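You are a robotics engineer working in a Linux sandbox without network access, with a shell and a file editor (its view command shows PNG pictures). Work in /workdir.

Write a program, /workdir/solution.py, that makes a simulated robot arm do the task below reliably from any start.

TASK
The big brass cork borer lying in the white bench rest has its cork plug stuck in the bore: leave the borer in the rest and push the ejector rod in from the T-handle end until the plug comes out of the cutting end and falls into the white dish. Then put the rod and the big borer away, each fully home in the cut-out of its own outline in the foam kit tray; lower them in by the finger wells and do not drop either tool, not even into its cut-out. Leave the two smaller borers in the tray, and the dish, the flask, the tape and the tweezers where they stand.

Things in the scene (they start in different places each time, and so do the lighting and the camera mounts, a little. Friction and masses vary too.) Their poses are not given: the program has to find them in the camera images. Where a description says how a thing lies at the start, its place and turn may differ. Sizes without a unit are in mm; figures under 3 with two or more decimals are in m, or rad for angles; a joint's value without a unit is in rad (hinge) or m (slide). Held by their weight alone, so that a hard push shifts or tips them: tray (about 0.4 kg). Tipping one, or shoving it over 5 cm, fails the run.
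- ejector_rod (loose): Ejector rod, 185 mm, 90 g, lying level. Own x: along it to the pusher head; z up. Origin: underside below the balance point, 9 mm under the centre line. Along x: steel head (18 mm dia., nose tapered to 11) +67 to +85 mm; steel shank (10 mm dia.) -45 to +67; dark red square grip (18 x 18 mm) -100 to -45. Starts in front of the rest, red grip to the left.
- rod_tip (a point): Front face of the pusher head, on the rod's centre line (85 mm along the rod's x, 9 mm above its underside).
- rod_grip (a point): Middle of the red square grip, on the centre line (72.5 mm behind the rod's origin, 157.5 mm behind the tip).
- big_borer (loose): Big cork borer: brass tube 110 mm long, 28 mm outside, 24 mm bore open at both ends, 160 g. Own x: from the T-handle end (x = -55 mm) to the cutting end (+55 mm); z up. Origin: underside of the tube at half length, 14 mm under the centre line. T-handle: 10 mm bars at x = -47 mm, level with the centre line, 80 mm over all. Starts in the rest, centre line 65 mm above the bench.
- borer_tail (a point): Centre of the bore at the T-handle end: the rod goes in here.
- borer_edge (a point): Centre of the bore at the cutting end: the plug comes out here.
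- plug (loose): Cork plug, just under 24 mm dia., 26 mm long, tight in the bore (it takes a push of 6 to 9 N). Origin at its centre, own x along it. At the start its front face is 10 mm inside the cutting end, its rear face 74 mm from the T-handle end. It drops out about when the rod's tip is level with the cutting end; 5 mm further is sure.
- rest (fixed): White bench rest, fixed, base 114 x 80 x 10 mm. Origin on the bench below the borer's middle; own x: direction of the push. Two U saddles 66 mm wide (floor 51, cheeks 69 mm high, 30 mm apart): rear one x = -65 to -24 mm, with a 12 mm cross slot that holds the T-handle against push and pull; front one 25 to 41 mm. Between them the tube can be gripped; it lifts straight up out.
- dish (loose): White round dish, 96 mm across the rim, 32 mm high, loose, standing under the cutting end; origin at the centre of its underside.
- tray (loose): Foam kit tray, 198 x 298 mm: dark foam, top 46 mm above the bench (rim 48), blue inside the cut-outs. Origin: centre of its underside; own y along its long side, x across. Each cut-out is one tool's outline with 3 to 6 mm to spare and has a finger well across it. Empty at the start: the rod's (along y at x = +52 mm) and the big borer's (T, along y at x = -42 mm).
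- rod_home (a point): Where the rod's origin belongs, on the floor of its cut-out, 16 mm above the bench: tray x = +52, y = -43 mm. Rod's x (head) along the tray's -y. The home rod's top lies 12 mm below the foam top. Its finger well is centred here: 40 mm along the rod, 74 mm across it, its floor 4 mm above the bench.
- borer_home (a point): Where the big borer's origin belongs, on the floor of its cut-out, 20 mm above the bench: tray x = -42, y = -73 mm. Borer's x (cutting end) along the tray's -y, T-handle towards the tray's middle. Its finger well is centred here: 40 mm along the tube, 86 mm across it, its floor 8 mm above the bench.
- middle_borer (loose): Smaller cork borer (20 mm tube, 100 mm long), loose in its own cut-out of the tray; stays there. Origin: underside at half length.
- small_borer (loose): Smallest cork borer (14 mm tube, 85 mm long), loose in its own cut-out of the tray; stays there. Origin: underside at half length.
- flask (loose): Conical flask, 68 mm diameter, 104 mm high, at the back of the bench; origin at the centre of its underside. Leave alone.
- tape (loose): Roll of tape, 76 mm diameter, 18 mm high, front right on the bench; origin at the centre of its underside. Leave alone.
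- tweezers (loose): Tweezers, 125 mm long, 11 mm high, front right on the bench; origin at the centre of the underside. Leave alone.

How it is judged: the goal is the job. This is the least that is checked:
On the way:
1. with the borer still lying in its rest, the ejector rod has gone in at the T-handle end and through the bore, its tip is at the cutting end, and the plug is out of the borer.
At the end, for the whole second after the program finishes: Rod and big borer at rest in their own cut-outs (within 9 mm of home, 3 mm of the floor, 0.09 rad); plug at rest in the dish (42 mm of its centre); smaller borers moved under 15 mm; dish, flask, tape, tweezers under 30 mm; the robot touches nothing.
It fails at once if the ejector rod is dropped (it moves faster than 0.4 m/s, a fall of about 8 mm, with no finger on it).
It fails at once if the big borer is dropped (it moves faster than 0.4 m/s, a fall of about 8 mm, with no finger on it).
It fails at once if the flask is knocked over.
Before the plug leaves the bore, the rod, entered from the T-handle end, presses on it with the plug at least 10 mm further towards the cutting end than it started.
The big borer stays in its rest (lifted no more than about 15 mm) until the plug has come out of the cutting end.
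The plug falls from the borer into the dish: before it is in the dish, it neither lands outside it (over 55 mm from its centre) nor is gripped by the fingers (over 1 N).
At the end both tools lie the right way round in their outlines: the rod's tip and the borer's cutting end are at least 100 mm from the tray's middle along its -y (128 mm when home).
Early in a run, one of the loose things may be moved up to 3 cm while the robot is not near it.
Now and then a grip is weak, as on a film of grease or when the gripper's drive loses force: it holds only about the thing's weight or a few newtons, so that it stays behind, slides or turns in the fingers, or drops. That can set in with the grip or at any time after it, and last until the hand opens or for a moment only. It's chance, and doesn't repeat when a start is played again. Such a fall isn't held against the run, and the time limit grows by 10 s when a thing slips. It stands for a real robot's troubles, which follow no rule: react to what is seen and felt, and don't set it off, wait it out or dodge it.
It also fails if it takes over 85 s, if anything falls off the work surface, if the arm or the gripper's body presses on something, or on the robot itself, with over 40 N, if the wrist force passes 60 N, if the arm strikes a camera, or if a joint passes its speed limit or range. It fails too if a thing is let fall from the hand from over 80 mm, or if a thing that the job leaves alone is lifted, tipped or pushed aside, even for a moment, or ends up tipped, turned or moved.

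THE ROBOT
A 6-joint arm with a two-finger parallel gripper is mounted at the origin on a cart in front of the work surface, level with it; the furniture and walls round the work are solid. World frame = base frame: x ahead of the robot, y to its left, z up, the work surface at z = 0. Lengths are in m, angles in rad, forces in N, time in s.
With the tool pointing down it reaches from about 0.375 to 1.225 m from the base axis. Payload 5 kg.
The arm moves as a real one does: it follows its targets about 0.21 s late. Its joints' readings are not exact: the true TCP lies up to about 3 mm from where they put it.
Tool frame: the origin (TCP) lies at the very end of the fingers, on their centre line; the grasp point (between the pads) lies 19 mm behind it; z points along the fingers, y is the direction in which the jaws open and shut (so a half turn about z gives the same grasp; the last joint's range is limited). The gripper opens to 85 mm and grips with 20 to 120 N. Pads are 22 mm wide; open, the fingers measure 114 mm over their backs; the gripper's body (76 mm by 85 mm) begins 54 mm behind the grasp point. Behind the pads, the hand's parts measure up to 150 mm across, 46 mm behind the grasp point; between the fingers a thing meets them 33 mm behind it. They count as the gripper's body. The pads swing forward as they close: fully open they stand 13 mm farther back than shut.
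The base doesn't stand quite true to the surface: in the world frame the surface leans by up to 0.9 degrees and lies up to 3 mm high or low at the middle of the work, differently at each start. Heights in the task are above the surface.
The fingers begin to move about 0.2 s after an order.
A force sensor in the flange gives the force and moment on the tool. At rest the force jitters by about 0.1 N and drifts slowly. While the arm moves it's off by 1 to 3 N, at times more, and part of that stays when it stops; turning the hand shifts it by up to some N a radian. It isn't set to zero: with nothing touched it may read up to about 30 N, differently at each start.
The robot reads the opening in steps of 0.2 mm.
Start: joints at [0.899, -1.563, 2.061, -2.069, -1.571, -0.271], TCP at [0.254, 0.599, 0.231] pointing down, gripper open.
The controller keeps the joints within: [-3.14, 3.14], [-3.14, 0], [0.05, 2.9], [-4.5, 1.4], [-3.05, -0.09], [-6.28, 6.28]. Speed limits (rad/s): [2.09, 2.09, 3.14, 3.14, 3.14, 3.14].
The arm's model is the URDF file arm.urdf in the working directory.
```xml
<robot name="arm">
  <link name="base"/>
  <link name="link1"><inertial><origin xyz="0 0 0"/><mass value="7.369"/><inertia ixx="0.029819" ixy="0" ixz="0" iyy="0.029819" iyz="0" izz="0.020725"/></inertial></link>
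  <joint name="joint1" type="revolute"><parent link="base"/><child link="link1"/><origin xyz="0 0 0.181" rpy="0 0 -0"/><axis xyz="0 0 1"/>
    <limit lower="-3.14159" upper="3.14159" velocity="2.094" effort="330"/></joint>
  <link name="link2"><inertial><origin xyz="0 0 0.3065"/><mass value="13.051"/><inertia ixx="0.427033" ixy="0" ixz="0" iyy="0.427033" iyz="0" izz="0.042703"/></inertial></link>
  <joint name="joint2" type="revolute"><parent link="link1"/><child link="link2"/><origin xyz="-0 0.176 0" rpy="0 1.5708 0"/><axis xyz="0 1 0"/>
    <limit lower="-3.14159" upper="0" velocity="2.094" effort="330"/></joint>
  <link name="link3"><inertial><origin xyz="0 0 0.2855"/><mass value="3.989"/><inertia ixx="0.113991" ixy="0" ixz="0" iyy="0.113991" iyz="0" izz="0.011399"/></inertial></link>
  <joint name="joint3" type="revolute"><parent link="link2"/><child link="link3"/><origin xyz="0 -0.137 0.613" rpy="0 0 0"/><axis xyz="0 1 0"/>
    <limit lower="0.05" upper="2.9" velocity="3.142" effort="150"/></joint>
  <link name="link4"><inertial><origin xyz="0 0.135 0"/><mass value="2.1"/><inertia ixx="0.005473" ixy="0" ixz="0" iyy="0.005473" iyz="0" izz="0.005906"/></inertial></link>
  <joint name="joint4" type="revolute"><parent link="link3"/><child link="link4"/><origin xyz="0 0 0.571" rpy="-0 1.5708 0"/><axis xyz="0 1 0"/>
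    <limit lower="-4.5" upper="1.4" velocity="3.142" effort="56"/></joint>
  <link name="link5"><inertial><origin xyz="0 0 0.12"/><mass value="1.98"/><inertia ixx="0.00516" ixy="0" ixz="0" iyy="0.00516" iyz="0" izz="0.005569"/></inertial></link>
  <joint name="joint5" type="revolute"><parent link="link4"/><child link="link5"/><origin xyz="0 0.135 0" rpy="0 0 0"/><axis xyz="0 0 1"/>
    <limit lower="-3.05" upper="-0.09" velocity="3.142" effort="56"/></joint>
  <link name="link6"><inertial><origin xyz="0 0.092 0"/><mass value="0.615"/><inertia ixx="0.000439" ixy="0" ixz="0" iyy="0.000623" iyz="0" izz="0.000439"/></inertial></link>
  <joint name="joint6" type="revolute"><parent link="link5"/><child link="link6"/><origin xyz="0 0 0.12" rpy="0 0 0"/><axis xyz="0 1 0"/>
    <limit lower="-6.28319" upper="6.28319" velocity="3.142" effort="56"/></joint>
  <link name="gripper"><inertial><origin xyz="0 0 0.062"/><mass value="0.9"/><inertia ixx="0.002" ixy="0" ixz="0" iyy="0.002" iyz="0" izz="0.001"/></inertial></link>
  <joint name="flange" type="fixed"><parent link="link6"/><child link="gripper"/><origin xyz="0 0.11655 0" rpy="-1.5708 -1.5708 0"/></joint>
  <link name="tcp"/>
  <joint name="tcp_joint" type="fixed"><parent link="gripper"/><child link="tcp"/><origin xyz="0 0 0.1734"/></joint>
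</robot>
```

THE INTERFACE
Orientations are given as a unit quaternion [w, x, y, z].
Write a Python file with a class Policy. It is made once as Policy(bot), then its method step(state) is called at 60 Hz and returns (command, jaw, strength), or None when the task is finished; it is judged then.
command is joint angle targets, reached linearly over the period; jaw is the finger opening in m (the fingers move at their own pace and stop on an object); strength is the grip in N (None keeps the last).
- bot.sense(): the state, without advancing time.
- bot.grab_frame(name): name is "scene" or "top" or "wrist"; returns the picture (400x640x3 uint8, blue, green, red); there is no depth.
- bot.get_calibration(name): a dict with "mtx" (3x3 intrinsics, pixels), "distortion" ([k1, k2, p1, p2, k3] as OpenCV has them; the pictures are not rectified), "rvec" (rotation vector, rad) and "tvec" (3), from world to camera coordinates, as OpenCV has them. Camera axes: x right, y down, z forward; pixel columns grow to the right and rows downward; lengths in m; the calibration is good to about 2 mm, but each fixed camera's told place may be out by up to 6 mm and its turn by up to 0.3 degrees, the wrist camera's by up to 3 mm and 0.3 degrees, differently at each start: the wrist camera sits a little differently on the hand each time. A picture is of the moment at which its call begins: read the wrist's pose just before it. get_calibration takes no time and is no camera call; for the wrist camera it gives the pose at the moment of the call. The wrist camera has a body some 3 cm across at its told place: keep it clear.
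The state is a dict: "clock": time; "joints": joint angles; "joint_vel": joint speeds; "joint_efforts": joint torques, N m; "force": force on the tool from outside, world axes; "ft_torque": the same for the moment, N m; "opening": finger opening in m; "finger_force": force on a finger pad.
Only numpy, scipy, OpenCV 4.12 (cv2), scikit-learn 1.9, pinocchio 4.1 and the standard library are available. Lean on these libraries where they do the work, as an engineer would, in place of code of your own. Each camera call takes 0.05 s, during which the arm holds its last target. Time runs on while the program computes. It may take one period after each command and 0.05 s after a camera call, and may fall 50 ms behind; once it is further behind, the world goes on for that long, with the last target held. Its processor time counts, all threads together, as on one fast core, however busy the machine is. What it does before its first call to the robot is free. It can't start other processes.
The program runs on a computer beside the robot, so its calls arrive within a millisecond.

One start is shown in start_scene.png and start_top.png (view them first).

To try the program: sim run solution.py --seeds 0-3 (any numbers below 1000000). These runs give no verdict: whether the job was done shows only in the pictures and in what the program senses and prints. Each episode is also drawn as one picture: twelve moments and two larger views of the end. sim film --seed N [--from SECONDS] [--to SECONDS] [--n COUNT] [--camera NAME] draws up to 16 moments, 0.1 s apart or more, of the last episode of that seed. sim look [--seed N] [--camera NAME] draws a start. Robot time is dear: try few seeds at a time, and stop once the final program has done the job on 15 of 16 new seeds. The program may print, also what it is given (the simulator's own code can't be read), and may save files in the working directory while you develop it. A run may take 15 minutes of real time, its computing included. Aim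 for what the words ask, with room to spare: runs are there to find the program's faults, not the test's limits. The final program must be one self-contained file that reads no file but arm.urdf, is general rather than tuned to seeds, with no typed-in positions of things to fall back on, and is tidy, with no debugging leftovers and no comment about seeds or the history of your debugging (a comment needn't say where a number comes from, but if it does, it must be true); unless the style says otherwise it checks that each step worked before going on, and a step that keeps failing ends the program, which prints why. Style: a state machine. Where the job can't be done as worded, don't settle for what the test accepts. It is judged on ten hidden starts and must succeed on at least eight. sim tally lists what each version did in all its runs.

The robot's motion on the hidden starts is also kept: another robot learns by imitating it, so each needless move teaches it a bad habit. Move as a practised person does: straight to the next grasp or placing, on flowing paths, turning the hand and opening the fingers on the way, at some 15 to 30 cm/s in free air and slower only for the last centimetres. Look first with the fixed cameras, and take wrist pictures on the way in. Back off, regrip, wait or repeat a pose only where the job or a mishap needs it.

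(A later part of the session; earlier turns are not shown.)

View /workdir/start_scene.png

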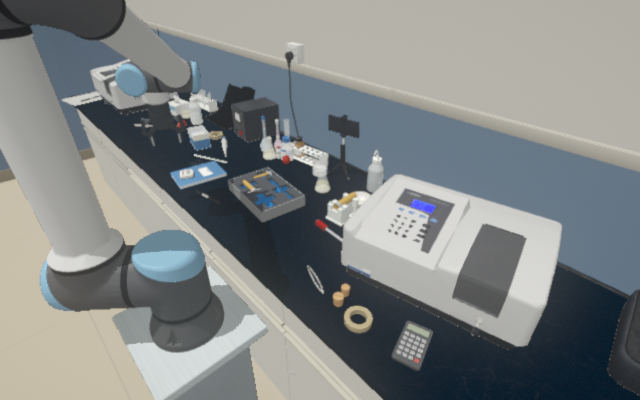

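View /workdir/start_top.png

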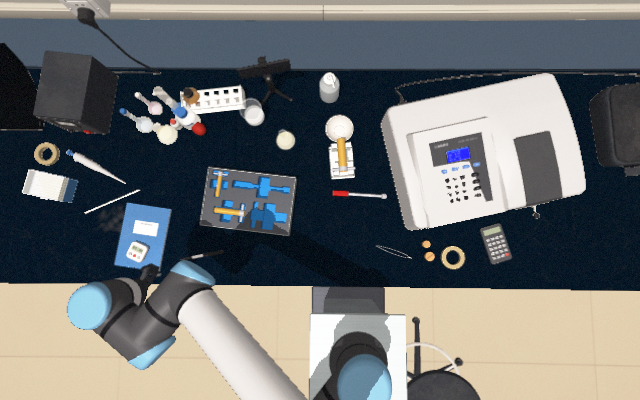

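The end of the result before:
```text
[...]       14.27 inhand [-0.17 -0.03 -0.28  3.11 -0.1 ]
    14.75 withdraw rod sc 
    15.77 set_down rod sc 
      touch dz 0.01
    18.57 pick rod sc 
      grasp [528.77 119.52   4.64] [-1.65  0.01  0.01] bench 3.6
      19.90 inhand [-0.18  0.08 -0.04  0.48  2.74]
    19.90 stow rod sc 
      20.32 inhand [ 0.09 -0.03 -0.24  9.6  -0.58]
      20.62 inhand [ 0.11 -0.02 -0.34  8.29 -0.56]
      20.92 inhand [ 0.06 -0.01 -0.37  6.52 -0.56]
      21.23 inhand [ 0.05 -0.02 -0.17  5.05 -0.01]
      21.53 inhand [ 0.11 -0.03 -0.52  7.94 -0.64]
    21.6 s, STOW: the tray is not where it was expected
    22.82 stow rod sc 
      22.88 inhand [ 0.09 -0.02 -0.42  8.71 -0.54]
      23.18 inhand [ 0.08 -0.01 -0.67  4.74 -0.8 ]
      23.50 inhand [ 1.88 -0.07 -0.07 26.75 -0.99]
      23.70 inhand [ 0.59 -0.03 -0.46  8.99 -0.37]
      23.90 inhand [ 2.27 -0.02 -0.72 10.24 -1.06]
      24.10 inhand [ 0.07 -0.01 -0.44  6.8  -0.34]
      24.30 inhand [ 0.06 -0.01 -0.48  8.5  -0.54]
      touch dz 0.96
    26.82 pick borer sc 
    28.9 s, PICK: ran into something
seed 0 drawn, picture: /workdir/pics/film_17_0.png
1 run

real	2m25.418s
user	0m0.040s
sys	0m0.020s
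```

```bash
cd /workdir; cat > dev/rv.py <<'E'
import sys,pickle,glob;sys.path.insert(0,'/workdir')
import solution as S,numpy as np,cv2
np.set_printoptions(precision=2,suppress=True,linewidth=200)
arm=S.Arm()
def load(n=None):
    n=n or sorted(glob.glob('/workdir/data/run_*'))[-1]
    if not n.startswith('/'):n=glob.glob('/workdir/data/run_*'+n)[0]
    L=[];P=[]
    with open(n,'rb') as f:
        while True:
            try:l,p=pickle.load(f)
            except EOFError:break
            L+=l;P+=p
    return L,P
def view(p): return S.View(p[3],p[2],arm.forward(p[1]['joints']) if p[0]=='wrist' else None)
def scene(p):
    s=S.Scene();s.mean=p[5].copy();s.middle=p[6];return s
def sheet(P,t0,t1,skip=1,cols=4,k=.75,out='pics/m.png'):
    ims=[]
    for i,p in enumerate(P):
        if not t0<=p[1]['clock']<=t1:continue
        v=view(p);s=scene(P[min(i+1,len(P)-1)]);im=p[3].copy()
        for part in (S.TRAY,S.ROD,S.BORER):
            T=S.inverse(s.camera(v))@s.pose(part)
            for u in v.project(S.apply(T,part.edges(S.inverse(T)[:3,3]*1e3)[:,:3]*1e-3)):
                if abs(u).max()<2000:cv2.circle(im,(int(round(u[0])),int(round(u[1]))),1,(0,255,0),-1)
        cv2.putText(im,'%d %.2f %s'%(i,p[1]['clock'],p[4]),(5,390),0,.7,(255,0,255),2);ims.append(cv2.resize(im,None,fx=k,fy=k,interpolation=cv2.INTER_AREA))
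    ims=ims[::skip]
    while len(ims)%cols:ims.append(0*ims[0])
    cv2.imwrite(out,np.vstack([np.hstack(ims[i:i+cols]) for i in range(0,len(ims),cols)]))
def trace(L,t0,t1,skip=6):
    l=[x for x in L if t0<=x[0]['clock']<=t1];f0=l[0][0]['force'];m0=l[0][0]['ft_torque']
    for st,q,jaw,cur in l[::skip]:
        T=arm.forward(st['joints']);v=np.linalg.norm(arm.forward(st['joints']+1e-3*st['joint_vel'])[:3,3]-T[:3,3])*1e6
        print('%.2f'%st['clock'],cur,np.round(T[:3,3]*1e3,1),'%.2f v%.0f'%(S.heading(T),v),np.round(st['force']-f0,1),st['ft_torque']-m0,'%.1f %.0f'%(st['opening']*1e3,st['finger_force']))
E
python -c "
from dev.rv import *
L,P=load();sheet(P,0,7.5);sheet(P,20.8,30,out='pics/w.png');trace(L,0,7.6,9);trace(L,11.5,15,6);trace(L,26,30,9)"
```

View /workdir/pics/m.png

View /workdir/pics/w.png

```text
0.00 survey [253.6 598.5 231.3] 1.17 v2 [0. 0. 0.] [0. 0. 0.] 85.5 0
0.38 pick [254.8 597.  231. ] 1.16 v40 [-1.4  1.6  1.2] [0.1  0.09 0.02] 85.5 0
0.57 pick [267.8 579.6 226.5] 1.03 v177 [-1.1  1.8 -1.8] [-0.04 -0.01 -0.01] 61.0 0
0.72 pick [286.4 554.8 220.2] 0.85 v236 [-0.6 -1.6 -0.1] [-0.04  0.04 -0.01] 38.2 0
0.93 pick [314.5 516.6 210.3] 0.57 v237 [ 1.6 -1.3 -1.6] [-0.1   0.11  0.03] 29.1 0
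1.07 pick [335.5 488.  202.9] 0.36 v243 [2.2 0.1 0.2] [-0.14  0.12  0.06] 29.1 0
1.27 pick [363.6 449.5 193. ] 0.08 v242 [ 2.1 -2.7  0.1] [-0.17  0.18  0.08] 29.1 0
1.43 pick [384.7 420.7 185.6] -0.13 v244 [ 3.7 -4.1 -2.1] [-0.2   0.2   0.12] 29.1 0
1.62 pick [412.7 382.3 175.7] -0.41 v243 [ 3.5 -3.3  1.6] [-0.18  0.26  0.16] 29.1 0
1.82 pick [441.  343.6 165.7] -0.69 v235 [ 3.1 -5.9  0.2] [-0.2   0.32  0.18] 29.1 0
1.98 pick [461.8 315.1 158.7] -0.90 v241 [ 2.3 -8.1 -0.2] [-0.16  0.39  0.23] 29.1 0
2.17 pick [490.  276.6 151.4] -1.18 v240 [-0.3 -7.7  0. ] [-0.13  0.42  0.25] 29.1 0
2.33 pick [511.  247.6 144.6] -1.38 v247 [ 0.8 -6.6  0.3] [-0.09  0.45  0.25] 29.1 0
2.48 pick [531.5 216.  141.5] -1.47 v252 [-0.3 -8.  -1.1] [-0.11  0.43  0.26] 29.1 0
2.62 pick [548.  185.6 145.5] -1.37 v203 [ 1.4 -9.5 -0.8] [-0.18  0.39  0.25] 29.1 0
2.77 pick [558.8 161.5 152.9] -1.19 v172 [ 2.6 -7.  -2.4] [-0.14  0.42  0.25] 29.1 0
2.92 pick [568.4 139.3 161. ] -0.98 v170 [ 4.  -7.6 -0.7] [-0.16  0.39  0.22] 29.1 0
3.08 pick [577.8 117.4 169.1] -0.77 v166 [ 2.8 -4.9  0.8] [-0.19  0.35  0.2 ] 29.1 0
3.23 pick [587.2  95.4 177.2] -0.56 v167 [ 3.  -7.4  0.5] [-0.2   0.31  0.18] 29.1 0
3.38 pick [596.6  73.5 185.3] -0.35 v168 [ 2.6 -5.5 -0.9] [-0.18  0.25  0.16] 29.1 0
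3.52 pick [605.9  51.9 193.4] -0.14 v158 [ 4.7 -4.  -1.3] [-0.25  0.19  0.13] 29.1 0
3.67 pick [612.4  36.5 199.1] 0.00 v68 [ 2.7 -4.1  0. ] [-0.29  0.12  0.11] 29.1 0
3.83 pick [613.9  32.5 200.5] 0.04 v7 [ 3.6 -3.4 -0.1] [-0.21  0.15  0.1 ] 29.1 0
4.08 pick [613.8  32.5 200.6] 0.04 v13 [ 3.6 -3.6  0.3] [-0.25  0.13  0.1 ] 29.1 0
4.22 pick [610.5  40.5 197.7] -0.04 v113 [ 4.6 -6.3  0.9] [-0.32  0.09  0.11] 29.1 0
4.42 pick [599.5  66.6 188.2] -0.28 v163 [ 2.6 -5.3 -0.2] [-0.23  0.2   0.16] 29.1 0
4.58 pick [590.2  88.3 180.3] -0.49 v167 [ 3.6 -5.6 -1. ] [-0.22  0.27  0.17] 29.1 0
4.78 pick [577.7 117.4 169.6] -0.77 v168 [ 2.1 -8.7  0.4] [-0.22  0.33  0.19] 29.1 0
4.97 pick [565.1 146.8 158.8] -1.05 v164 [ 2.6 -9.4 -0.2] [-0.18  0.4   0.24] 29.1 0
5.12 pick [555.8 168.5 150.8] -1.26 v168 [-1.  -9.1 -1.4] [-0.14  0.42  0.26] 29.1 0
5.33 pick [543.6 196.6 140.4] -1.53 v133 [-0.5 -8.2 -1.9] [0.07 0.51 0.27] 29.1 0
5.47 pick [537.8 201.4 133.3] -1.63 v89 [-0.6 -7.7  1.2] [0.13 0.49 0.27] 29.1 0
5.67 pick [535.6 192.7 107.5] -1.65 v170 [ 0.3 -9.3  1.3] [-0.08  0.49  0.27] 29.1 0
5.88 pick [535.3 191.9  72. ] -1.65 v178 [  0.1 -10.1   1. ] [-0.05  0.46  0.27] 29.1 0
6.03 pick [535.1 191.8  45.8] -1.65 v159 [-0.5 -8.3  0.8] [-0.04  0.47  0.27] 29.1 0
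6.17 pick [534.8 191.7  26.5] -1.65 v99 [-1.  -9.3  1.1] [-0.04  0.46  0.29] 29.1 0
6.33 pick [534.6 191.7  13.8] -1.65 v71 [-1.1 -9.4  0.8] [-0.03  0.45  0.28] 29.1 0
6.47 pick [534.5 191.7   6.8] -1.65 v21 [-0.9 -8.5  0.2] [-0.04  0.46  0.27] 29.1 0
6.62 pick [534.5 191.7   5.5] -1.65 v3 [-0.9 -8.9  0.3] [-0.05  0.47  0.28] 29.1 0
6.78 pick [534.5 191.7   5.4] -1.65 v5 [-0.1 -8.9  0.2] [-0.03  0.26  0.26] 18.2 0
6.97 push [534.9 191.7   5.7] -1.65 v3 [ 0.  -8.4  2.6] [0.01 0.29 0.27] 15.7 89
7.12 push [534.3 191.7   9.7] -1.65 v68 [-1.  -8.6 -0.9] [-0.04  0.47  0.29] 17.8 13
7.28 push [534.5 191.7  26.2] -1.65 v137 [-0.4 -9.5 -2.5] [0.01 0.46 0.28] 15.5 94
7.53 push [534.1 191.9  55.9] -1.65 v42 [-0.  -8.4 -0.3] [0.04 0.46 0.28] 15.5 94
11.50 push [387.5  50.6  61.9] -0.15 v206 [0. 0. 0.] [0. 0. 0.] 15.7 89
11.65 push [387.9  25.6  61.7] 0.01 v119 [1.  0.4 4.7] [-0.09 -0.1  -0.01] 15.7 89
11.75 push [390.3  17.6  61.7] 0.06 v56 [ 0.1 -0.2  3.5] [-0.06 -0.08 -0.03] 15.7 89
11.85 push [393.7  15.2  61.7] 0.07 v39 [-0.5  1.   3.6] [ 0.04 -0.09 -0.03] 15.7 89
12.00 push [399.5  14.9  61.6] 0.08 v38 [-0.1  1.1  2.7] [ 0.05 -0.1  -0.04] 15.7 89
12.10 push [403.4  15.1  61.6] 0.08 v40 [-0.3  1.6  3. ] [ 0.06 -0.1  -0.03] 15.7 89
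12.20 push [407.3  15.4  61.6] 0.08 v40 [-0.1  1.4  3.8] [ 0.06 -0.08 -0.02] 15.7 89
12.35 push [413.3  15.9  61.5] 0.08 v41 [-0.1  2.2  3.3] [ 0.08 -0.09 -0.01] 15.7 89
12.45 push [417.9  16.3  61.5] 0.08 v55 [-1.5  1.8  3.8] [ 0.06 -0.06 -0.03] 15.7 89
12.60 push [429.5  17.1  61.5] 0.08 v93 [0.1 2.4 4. ] [ 0.04 -0.09 -0.02] 15.7 89
12.70 push [439.6  17.9  61.6] 0.08 v107 [-0.5  0.7  3.4] [ 0.07 -0.09 -0.04] 15.7 89
12.80 push [450.4  18.7  61.5] 0.08 v110 [-0.6  2.2  3.3] [ 0.06 -0.12 -0.03] 15.7 89
12.95 push [466.5  20.   61.5] 0.08 v98 [0.  0.8 3.9] [ 0.05 -0.14 -0.04] 15.7 89
13.10 push [478.5  21.   61.3] 0.08 v58 [0.4 2.5 2.7] [ 0.06 -0.16 -0.02] 15.7 89
13.20 push [483.4  21.5  61.2] 0.08 v43 [-0.3  1.6  3.8] [ 0.07 -0.11 -0.01] 15.7 89
13.35 push [489.7  22.   61.1] 0.08 v41 [0.  1.7 3.7] [ 0.06 -0.1  -0.02] 15.7 89
13.50 push [495.7  22.5  61.1] 0.08 v40 [-0.5  2.1  3.3] [ 0.06 -0.11 -0.04] 15.7 89
13.60 push [499.5  22.9  60.9] 0.08 v34 [-4.1  1.1  3.1] [-0.06  0.94 -0.04] 15.7 89
13.75 push [505.3  23.4  60.8] 0.08 v39 [-4.   1.5  3.9] [-0.07  0.9  -0.06] 15.7 89
13.90 push [511.3  23.9  60.8] 0.08 v39 [-4.9  1.2  4.1] [-0.02  0.93 -0.05] 15.7 89
14.00 push [515.2  24.2  60.7] 0.08 v40 [-4.1  1.9  4.5] [-0.06  0.9  -0.06] 15.7 89
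14.15 push [521.2  24.7  60.7] 0.08 v40 [-3.6  2.3  3.6] [-0.04  0.74 -0.05] 15.7 89
14.30 push [525.5  25.   60.8] 0.08 v16 [-1.8  1.9  3.6] [ 0.04  0.31 -0.02] 15.7 89
14.40 push [526.5  25.   60.8] 0.08 v4 [-1.2  1.1  3.4] [ 0.04  0.21 -0.02] 15.7 89
14.50 push [526.7  25.1  60.8] 0.08 v2 [-1.4  1.6  3.6] [ 0.04  0.19 -0.03] 15.7 89
14.60 push [526.8  25.1  60.8] 0.08 v1 [-1.3  1.6  3.7] [ 0.03  0.18 -0.03] 15.7 89
14.70 withdraw [526.8  25.1  60.8] 0.08 v1 [-1.4  1.1  3.8] [ 0.03  0.21 -0.03] 15.7 89
14.85 withdraw [526.6  25.   60.8] 0.08 v8 [0.1 1.2 3.1] [ 0.03 -0.17 -0.04] 15.7 89
14.95 withdraw [523.5  24.7  60.9] 0.08 v60 [0.9 1.7 3. ] [ 0.09 -0.28 -0.03] 15.7 89
26.00 stow [603.  374.2  38.8] -1.60 v156 [0. 0. 0.] [0. 0. 0.] 25.9 0
26.15 stow [603.6 374.4  66.4] -1.60 v194 [ 1.4 -1.   0.2] [-0.01  0.    0.01] 25.9 0
26.30 stow [603.8 374.5  96.1] -1.60 v201 [ 1.2  0.4 -0.2] [-0.01  0.02  0.  ] 25.9 0
26.45 stow [603.8 374.5 126. ] -1.60 v199 [ 1.2 -0.7  0.4] [ 0.  0. -0.] 25.9 0
26.60 stow [603.9 374.5 156. ] -1.60 v201 [-0.2  0.5  1.8] [-0.01  0.   -0.02] 25.9 0
26.75 stow [603.9 374.5 186. ] -1.60 v199 [ 0.5 -1.4  0.2] [-0.01 -0.01  0.  ] 25.9 0
27.00 pick [604.1 371.9 231.7] -1.59 v127 [-0.6  0.8  3.2] [ 0.15  0.01 -0.  ] 25.9 0
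27.20 pick [605.6 344.  233.3] -1.45 v229 [-0.2 -0.5  2.2] [-0.07 -0.04  0.  ] 42.0 0
27.35 pick [607.5 307.8 220.7] -1.27 v274 [1.9 2.2 0.3] [-0.04 -0.05 -0.03] 42.0 0
27.55 pick [610.3 255.4 201.6] -1.02 v271 [ 3.6  3.1 -0.6] [-0.08 -0.05 -0.06] 42.0 0
27.70 pick [612.3 216.2 187.3] -0.82 v281 [3.4 2.5 0.7] [-0.12 -0.13 -0.06] 42.0 0
27.90 pick [614.9 163.7 168.2] -0.57 v279 [6.  1.4 0.7] [-0.14 -0.19 -0.1 ] 42.0 0
28.05 pick [616.9 124.3 153.8] -0.37 v280 [4.6 4.4 2.8] [-0.16 -0.22 -0.13] 42.0 0
28.25 pick [620.7  72.9 134.8] -0.12 v257 [2.3 3.9 0.4] [-0.26 -0.16 -0.16] 42.0 0
```

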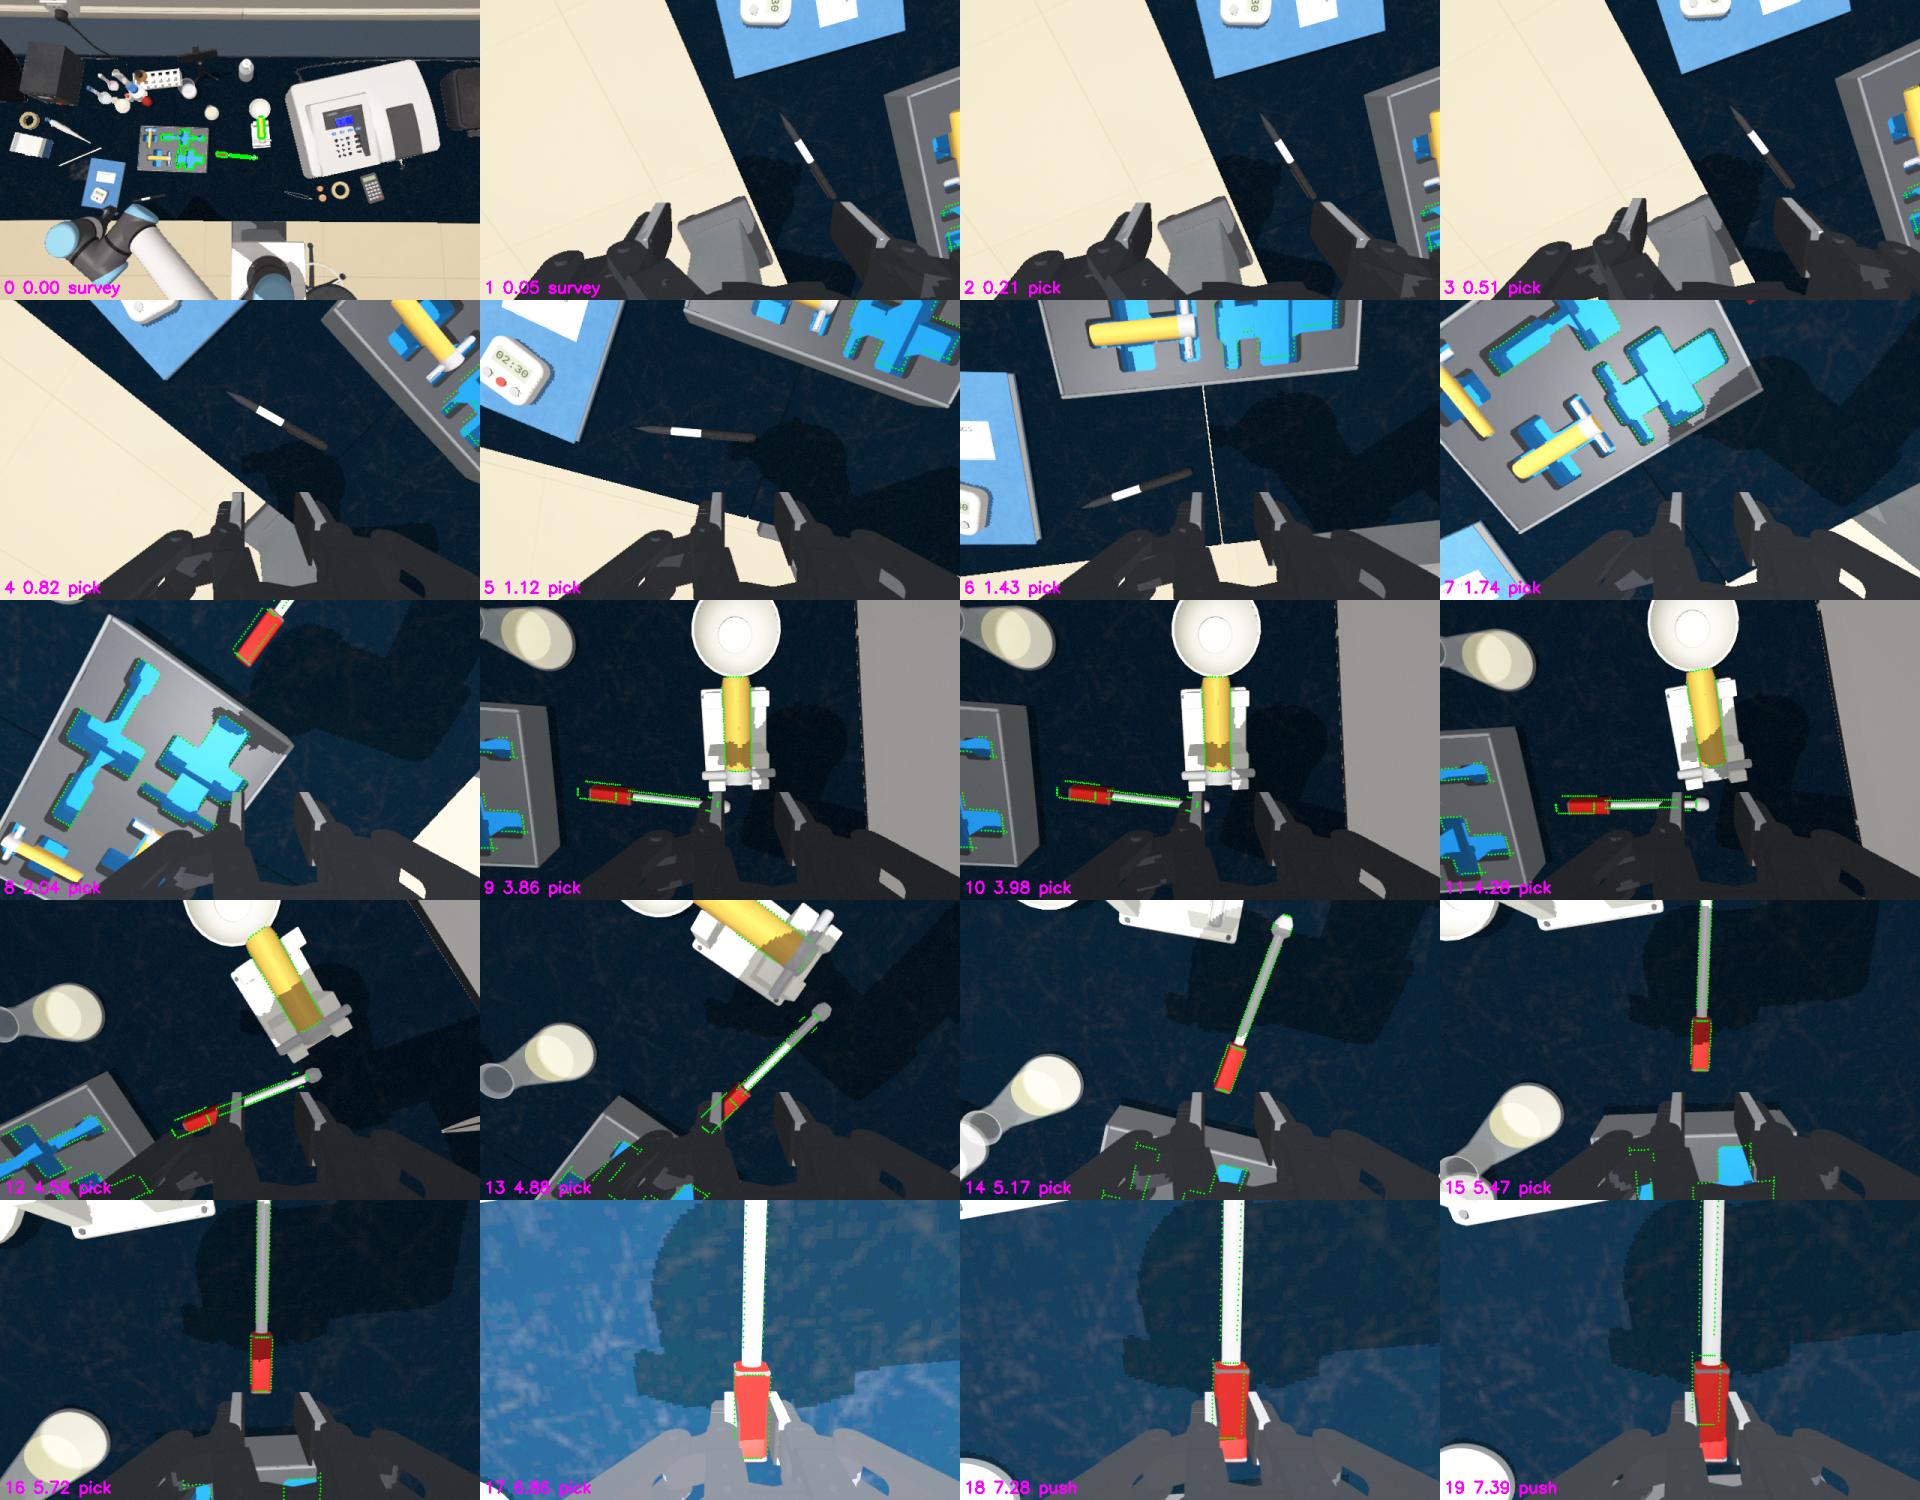

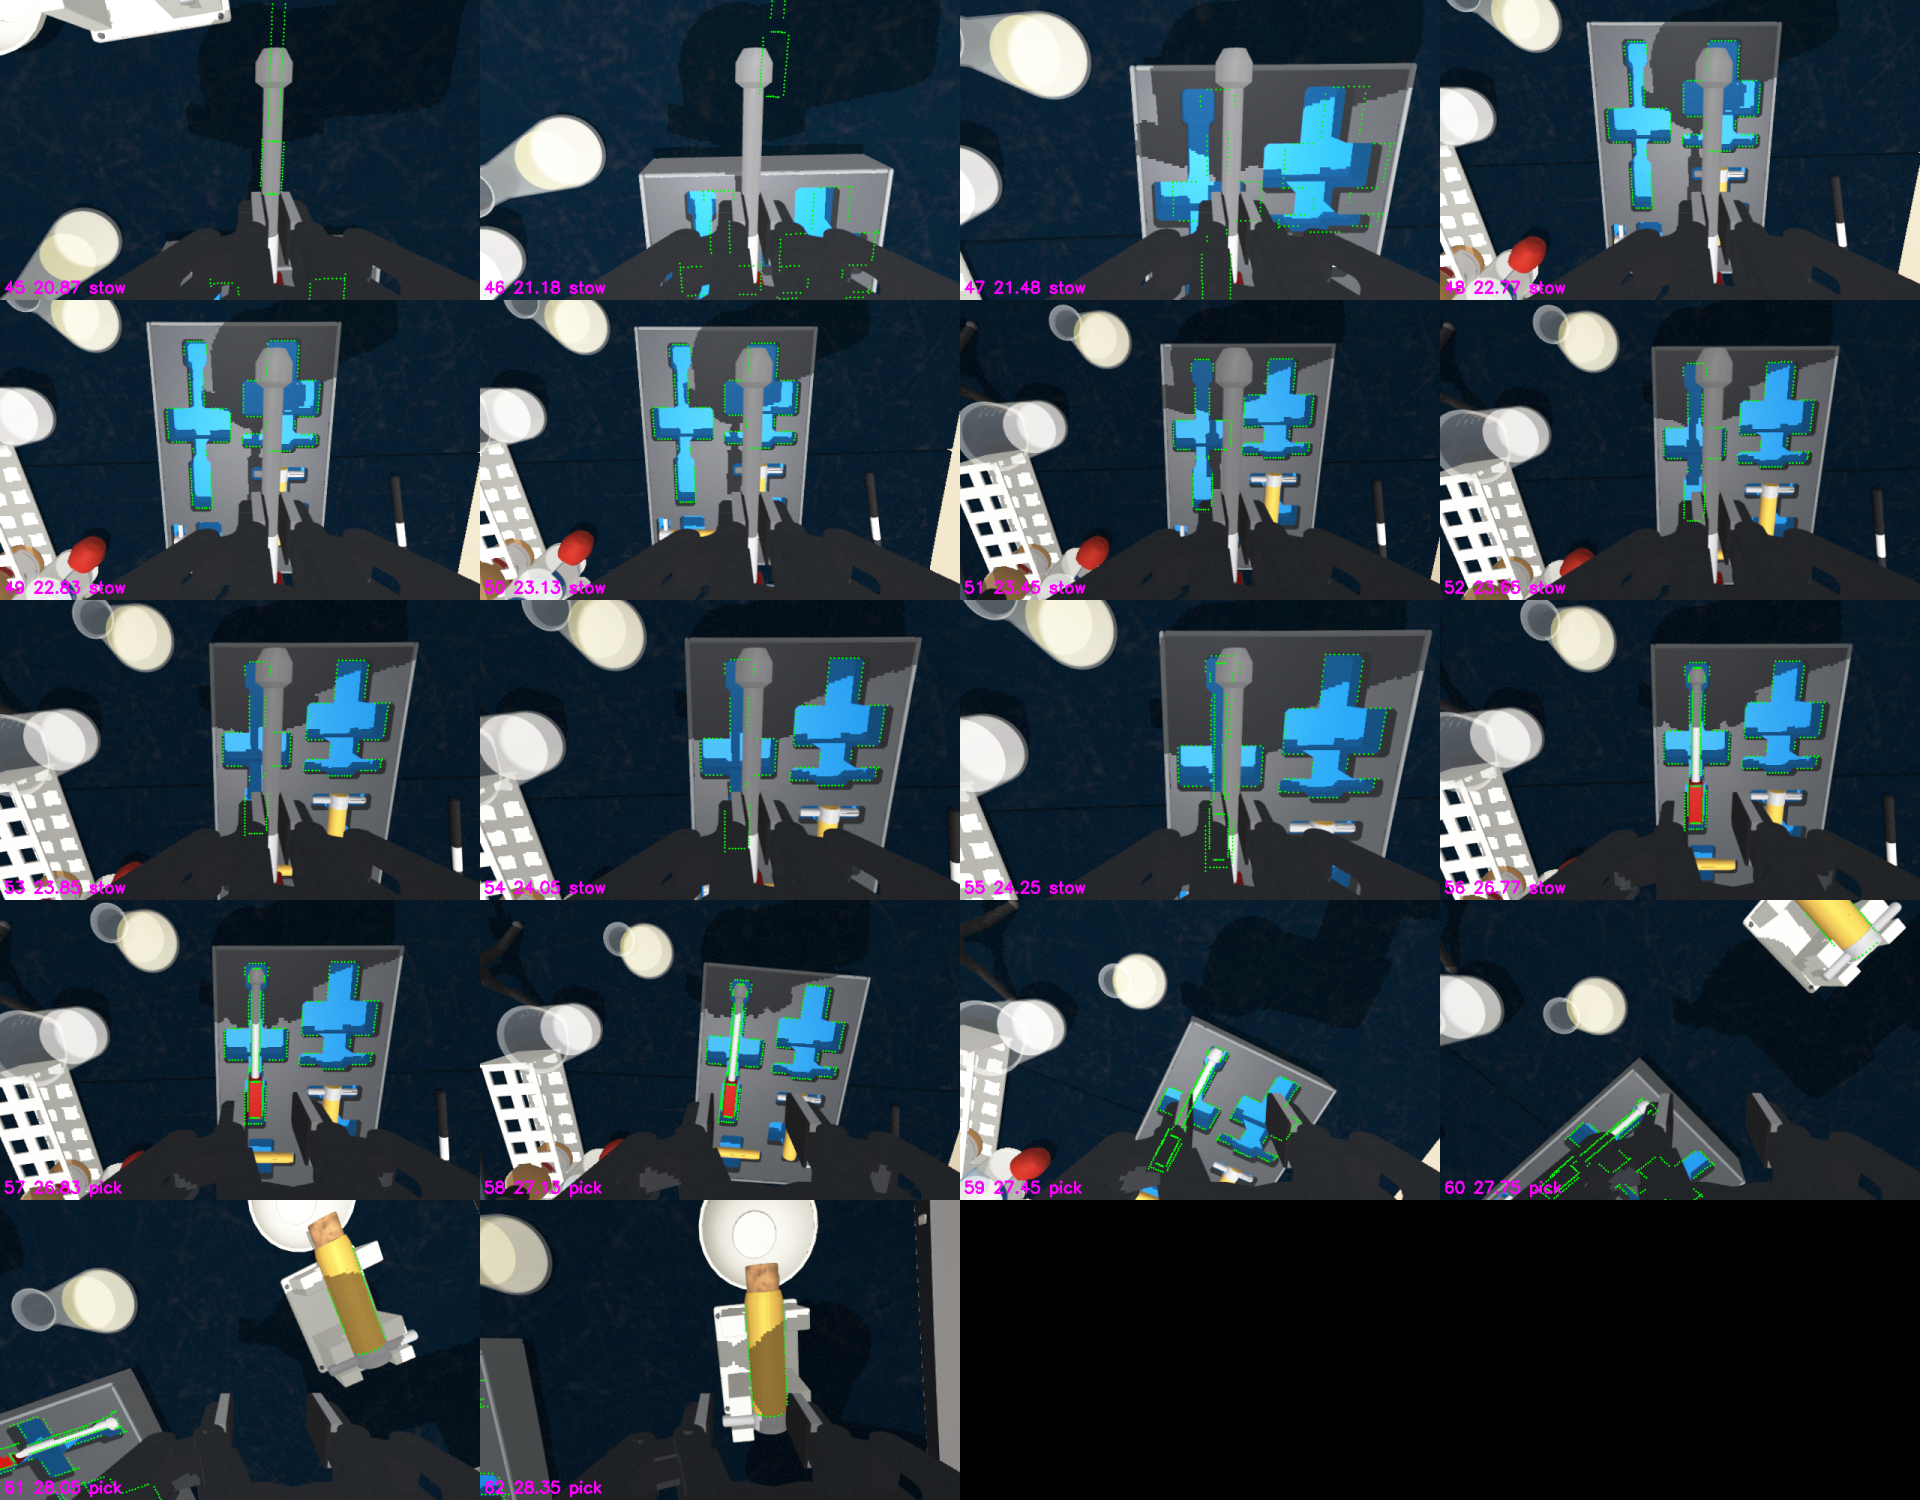

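```bash
cd /workdir; cat > /tmp/a.py <<'E'
from dev.rv import *
from solution import *
L,P=load()
print([(i,round(p[5][19]*1e3,1)) for i,p in enumerate(P[:18])])
cases=[((.531,.138,-1.662),(.64,.033,.1)),((.476,.164,-1.962),(.655,.074,-.04)),((.501,.007,-1.5),(.636,.065,.1)),((.447,.04,-1.882),(.578,-.003,.1)),((.461,.059,-2.04),(.625,.113,-.1)),((.533,.006,-1.52),(.665,.007,0)),((.448,-.011,-1.74),(.612,.143,.26)),((.518,.127,-1.5),(.634,.101,.2)),((.427,.156,-1.28),(.567,.065,.02)),((.462,.093,-1.64),(.656,.022,.1)),((.45,.17,-1.6),(.68,.0,0))]
v=view(P[1]);mount=inverse(v.hand)@v.camera
for r,b in cases:
    rod=frame((r[0],r[1],0),(0,0,r[2]));bor=frame((b[0],b[1],.051),(0,0,b[2]))
    ends=apply(bor,[(x,y,.014) for x in(-.045,.06) for y in(-.025,.025)])
    out=[]
    for H,fw in((.13,0),(.16,0),(.16,.04)):
      g=rod@BY_GRIP.hand();o=raised(g@frame((fw,0,0)),H)
      tw=(inverse(o)@bor)[:2,3];ax=np.array([-tw[1],tw[0],0])/np.linalg.norm(tw);row=[]
      for a in np.arange(0,.75,.1):
        pa=Path(to_point(v.hand,0));end=pa.add(0,o@frame(turn=a*ax),FAST,.45);pa.add(end-.3,raised(g,.028),.18,.3)
        ok=[t for t in np.arange(0,end+.6,.05) if v.shows(v.project(apply(inverse(to_pose(pa.at(t))@mount),ends))).all()]
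        row.append(len(ok))
      out.append(row)
    print(out)
E
python /tmp/a.py 2>&1 || PYTHONPATH=. python /tmp/a.py
```

```text
Traceback (most recent call last):
  File "/tmp/a.py", line 1, in <module>
    from dev.rv import *
ModuleNotFoundError: No module named 'dev'
Traceback (most recent call last):
  File "/tmp/a.py", line 1, in <module>
    from dev.rv import *
  File "/workdir/dev/rv.py", line 2, in <module>
    import solution as S,numpy as np,cv2
  File "/workdir/solution.py", line 18, in <module>
    import cv2
ModuleNotFoundError: No module named 'cv2'
```

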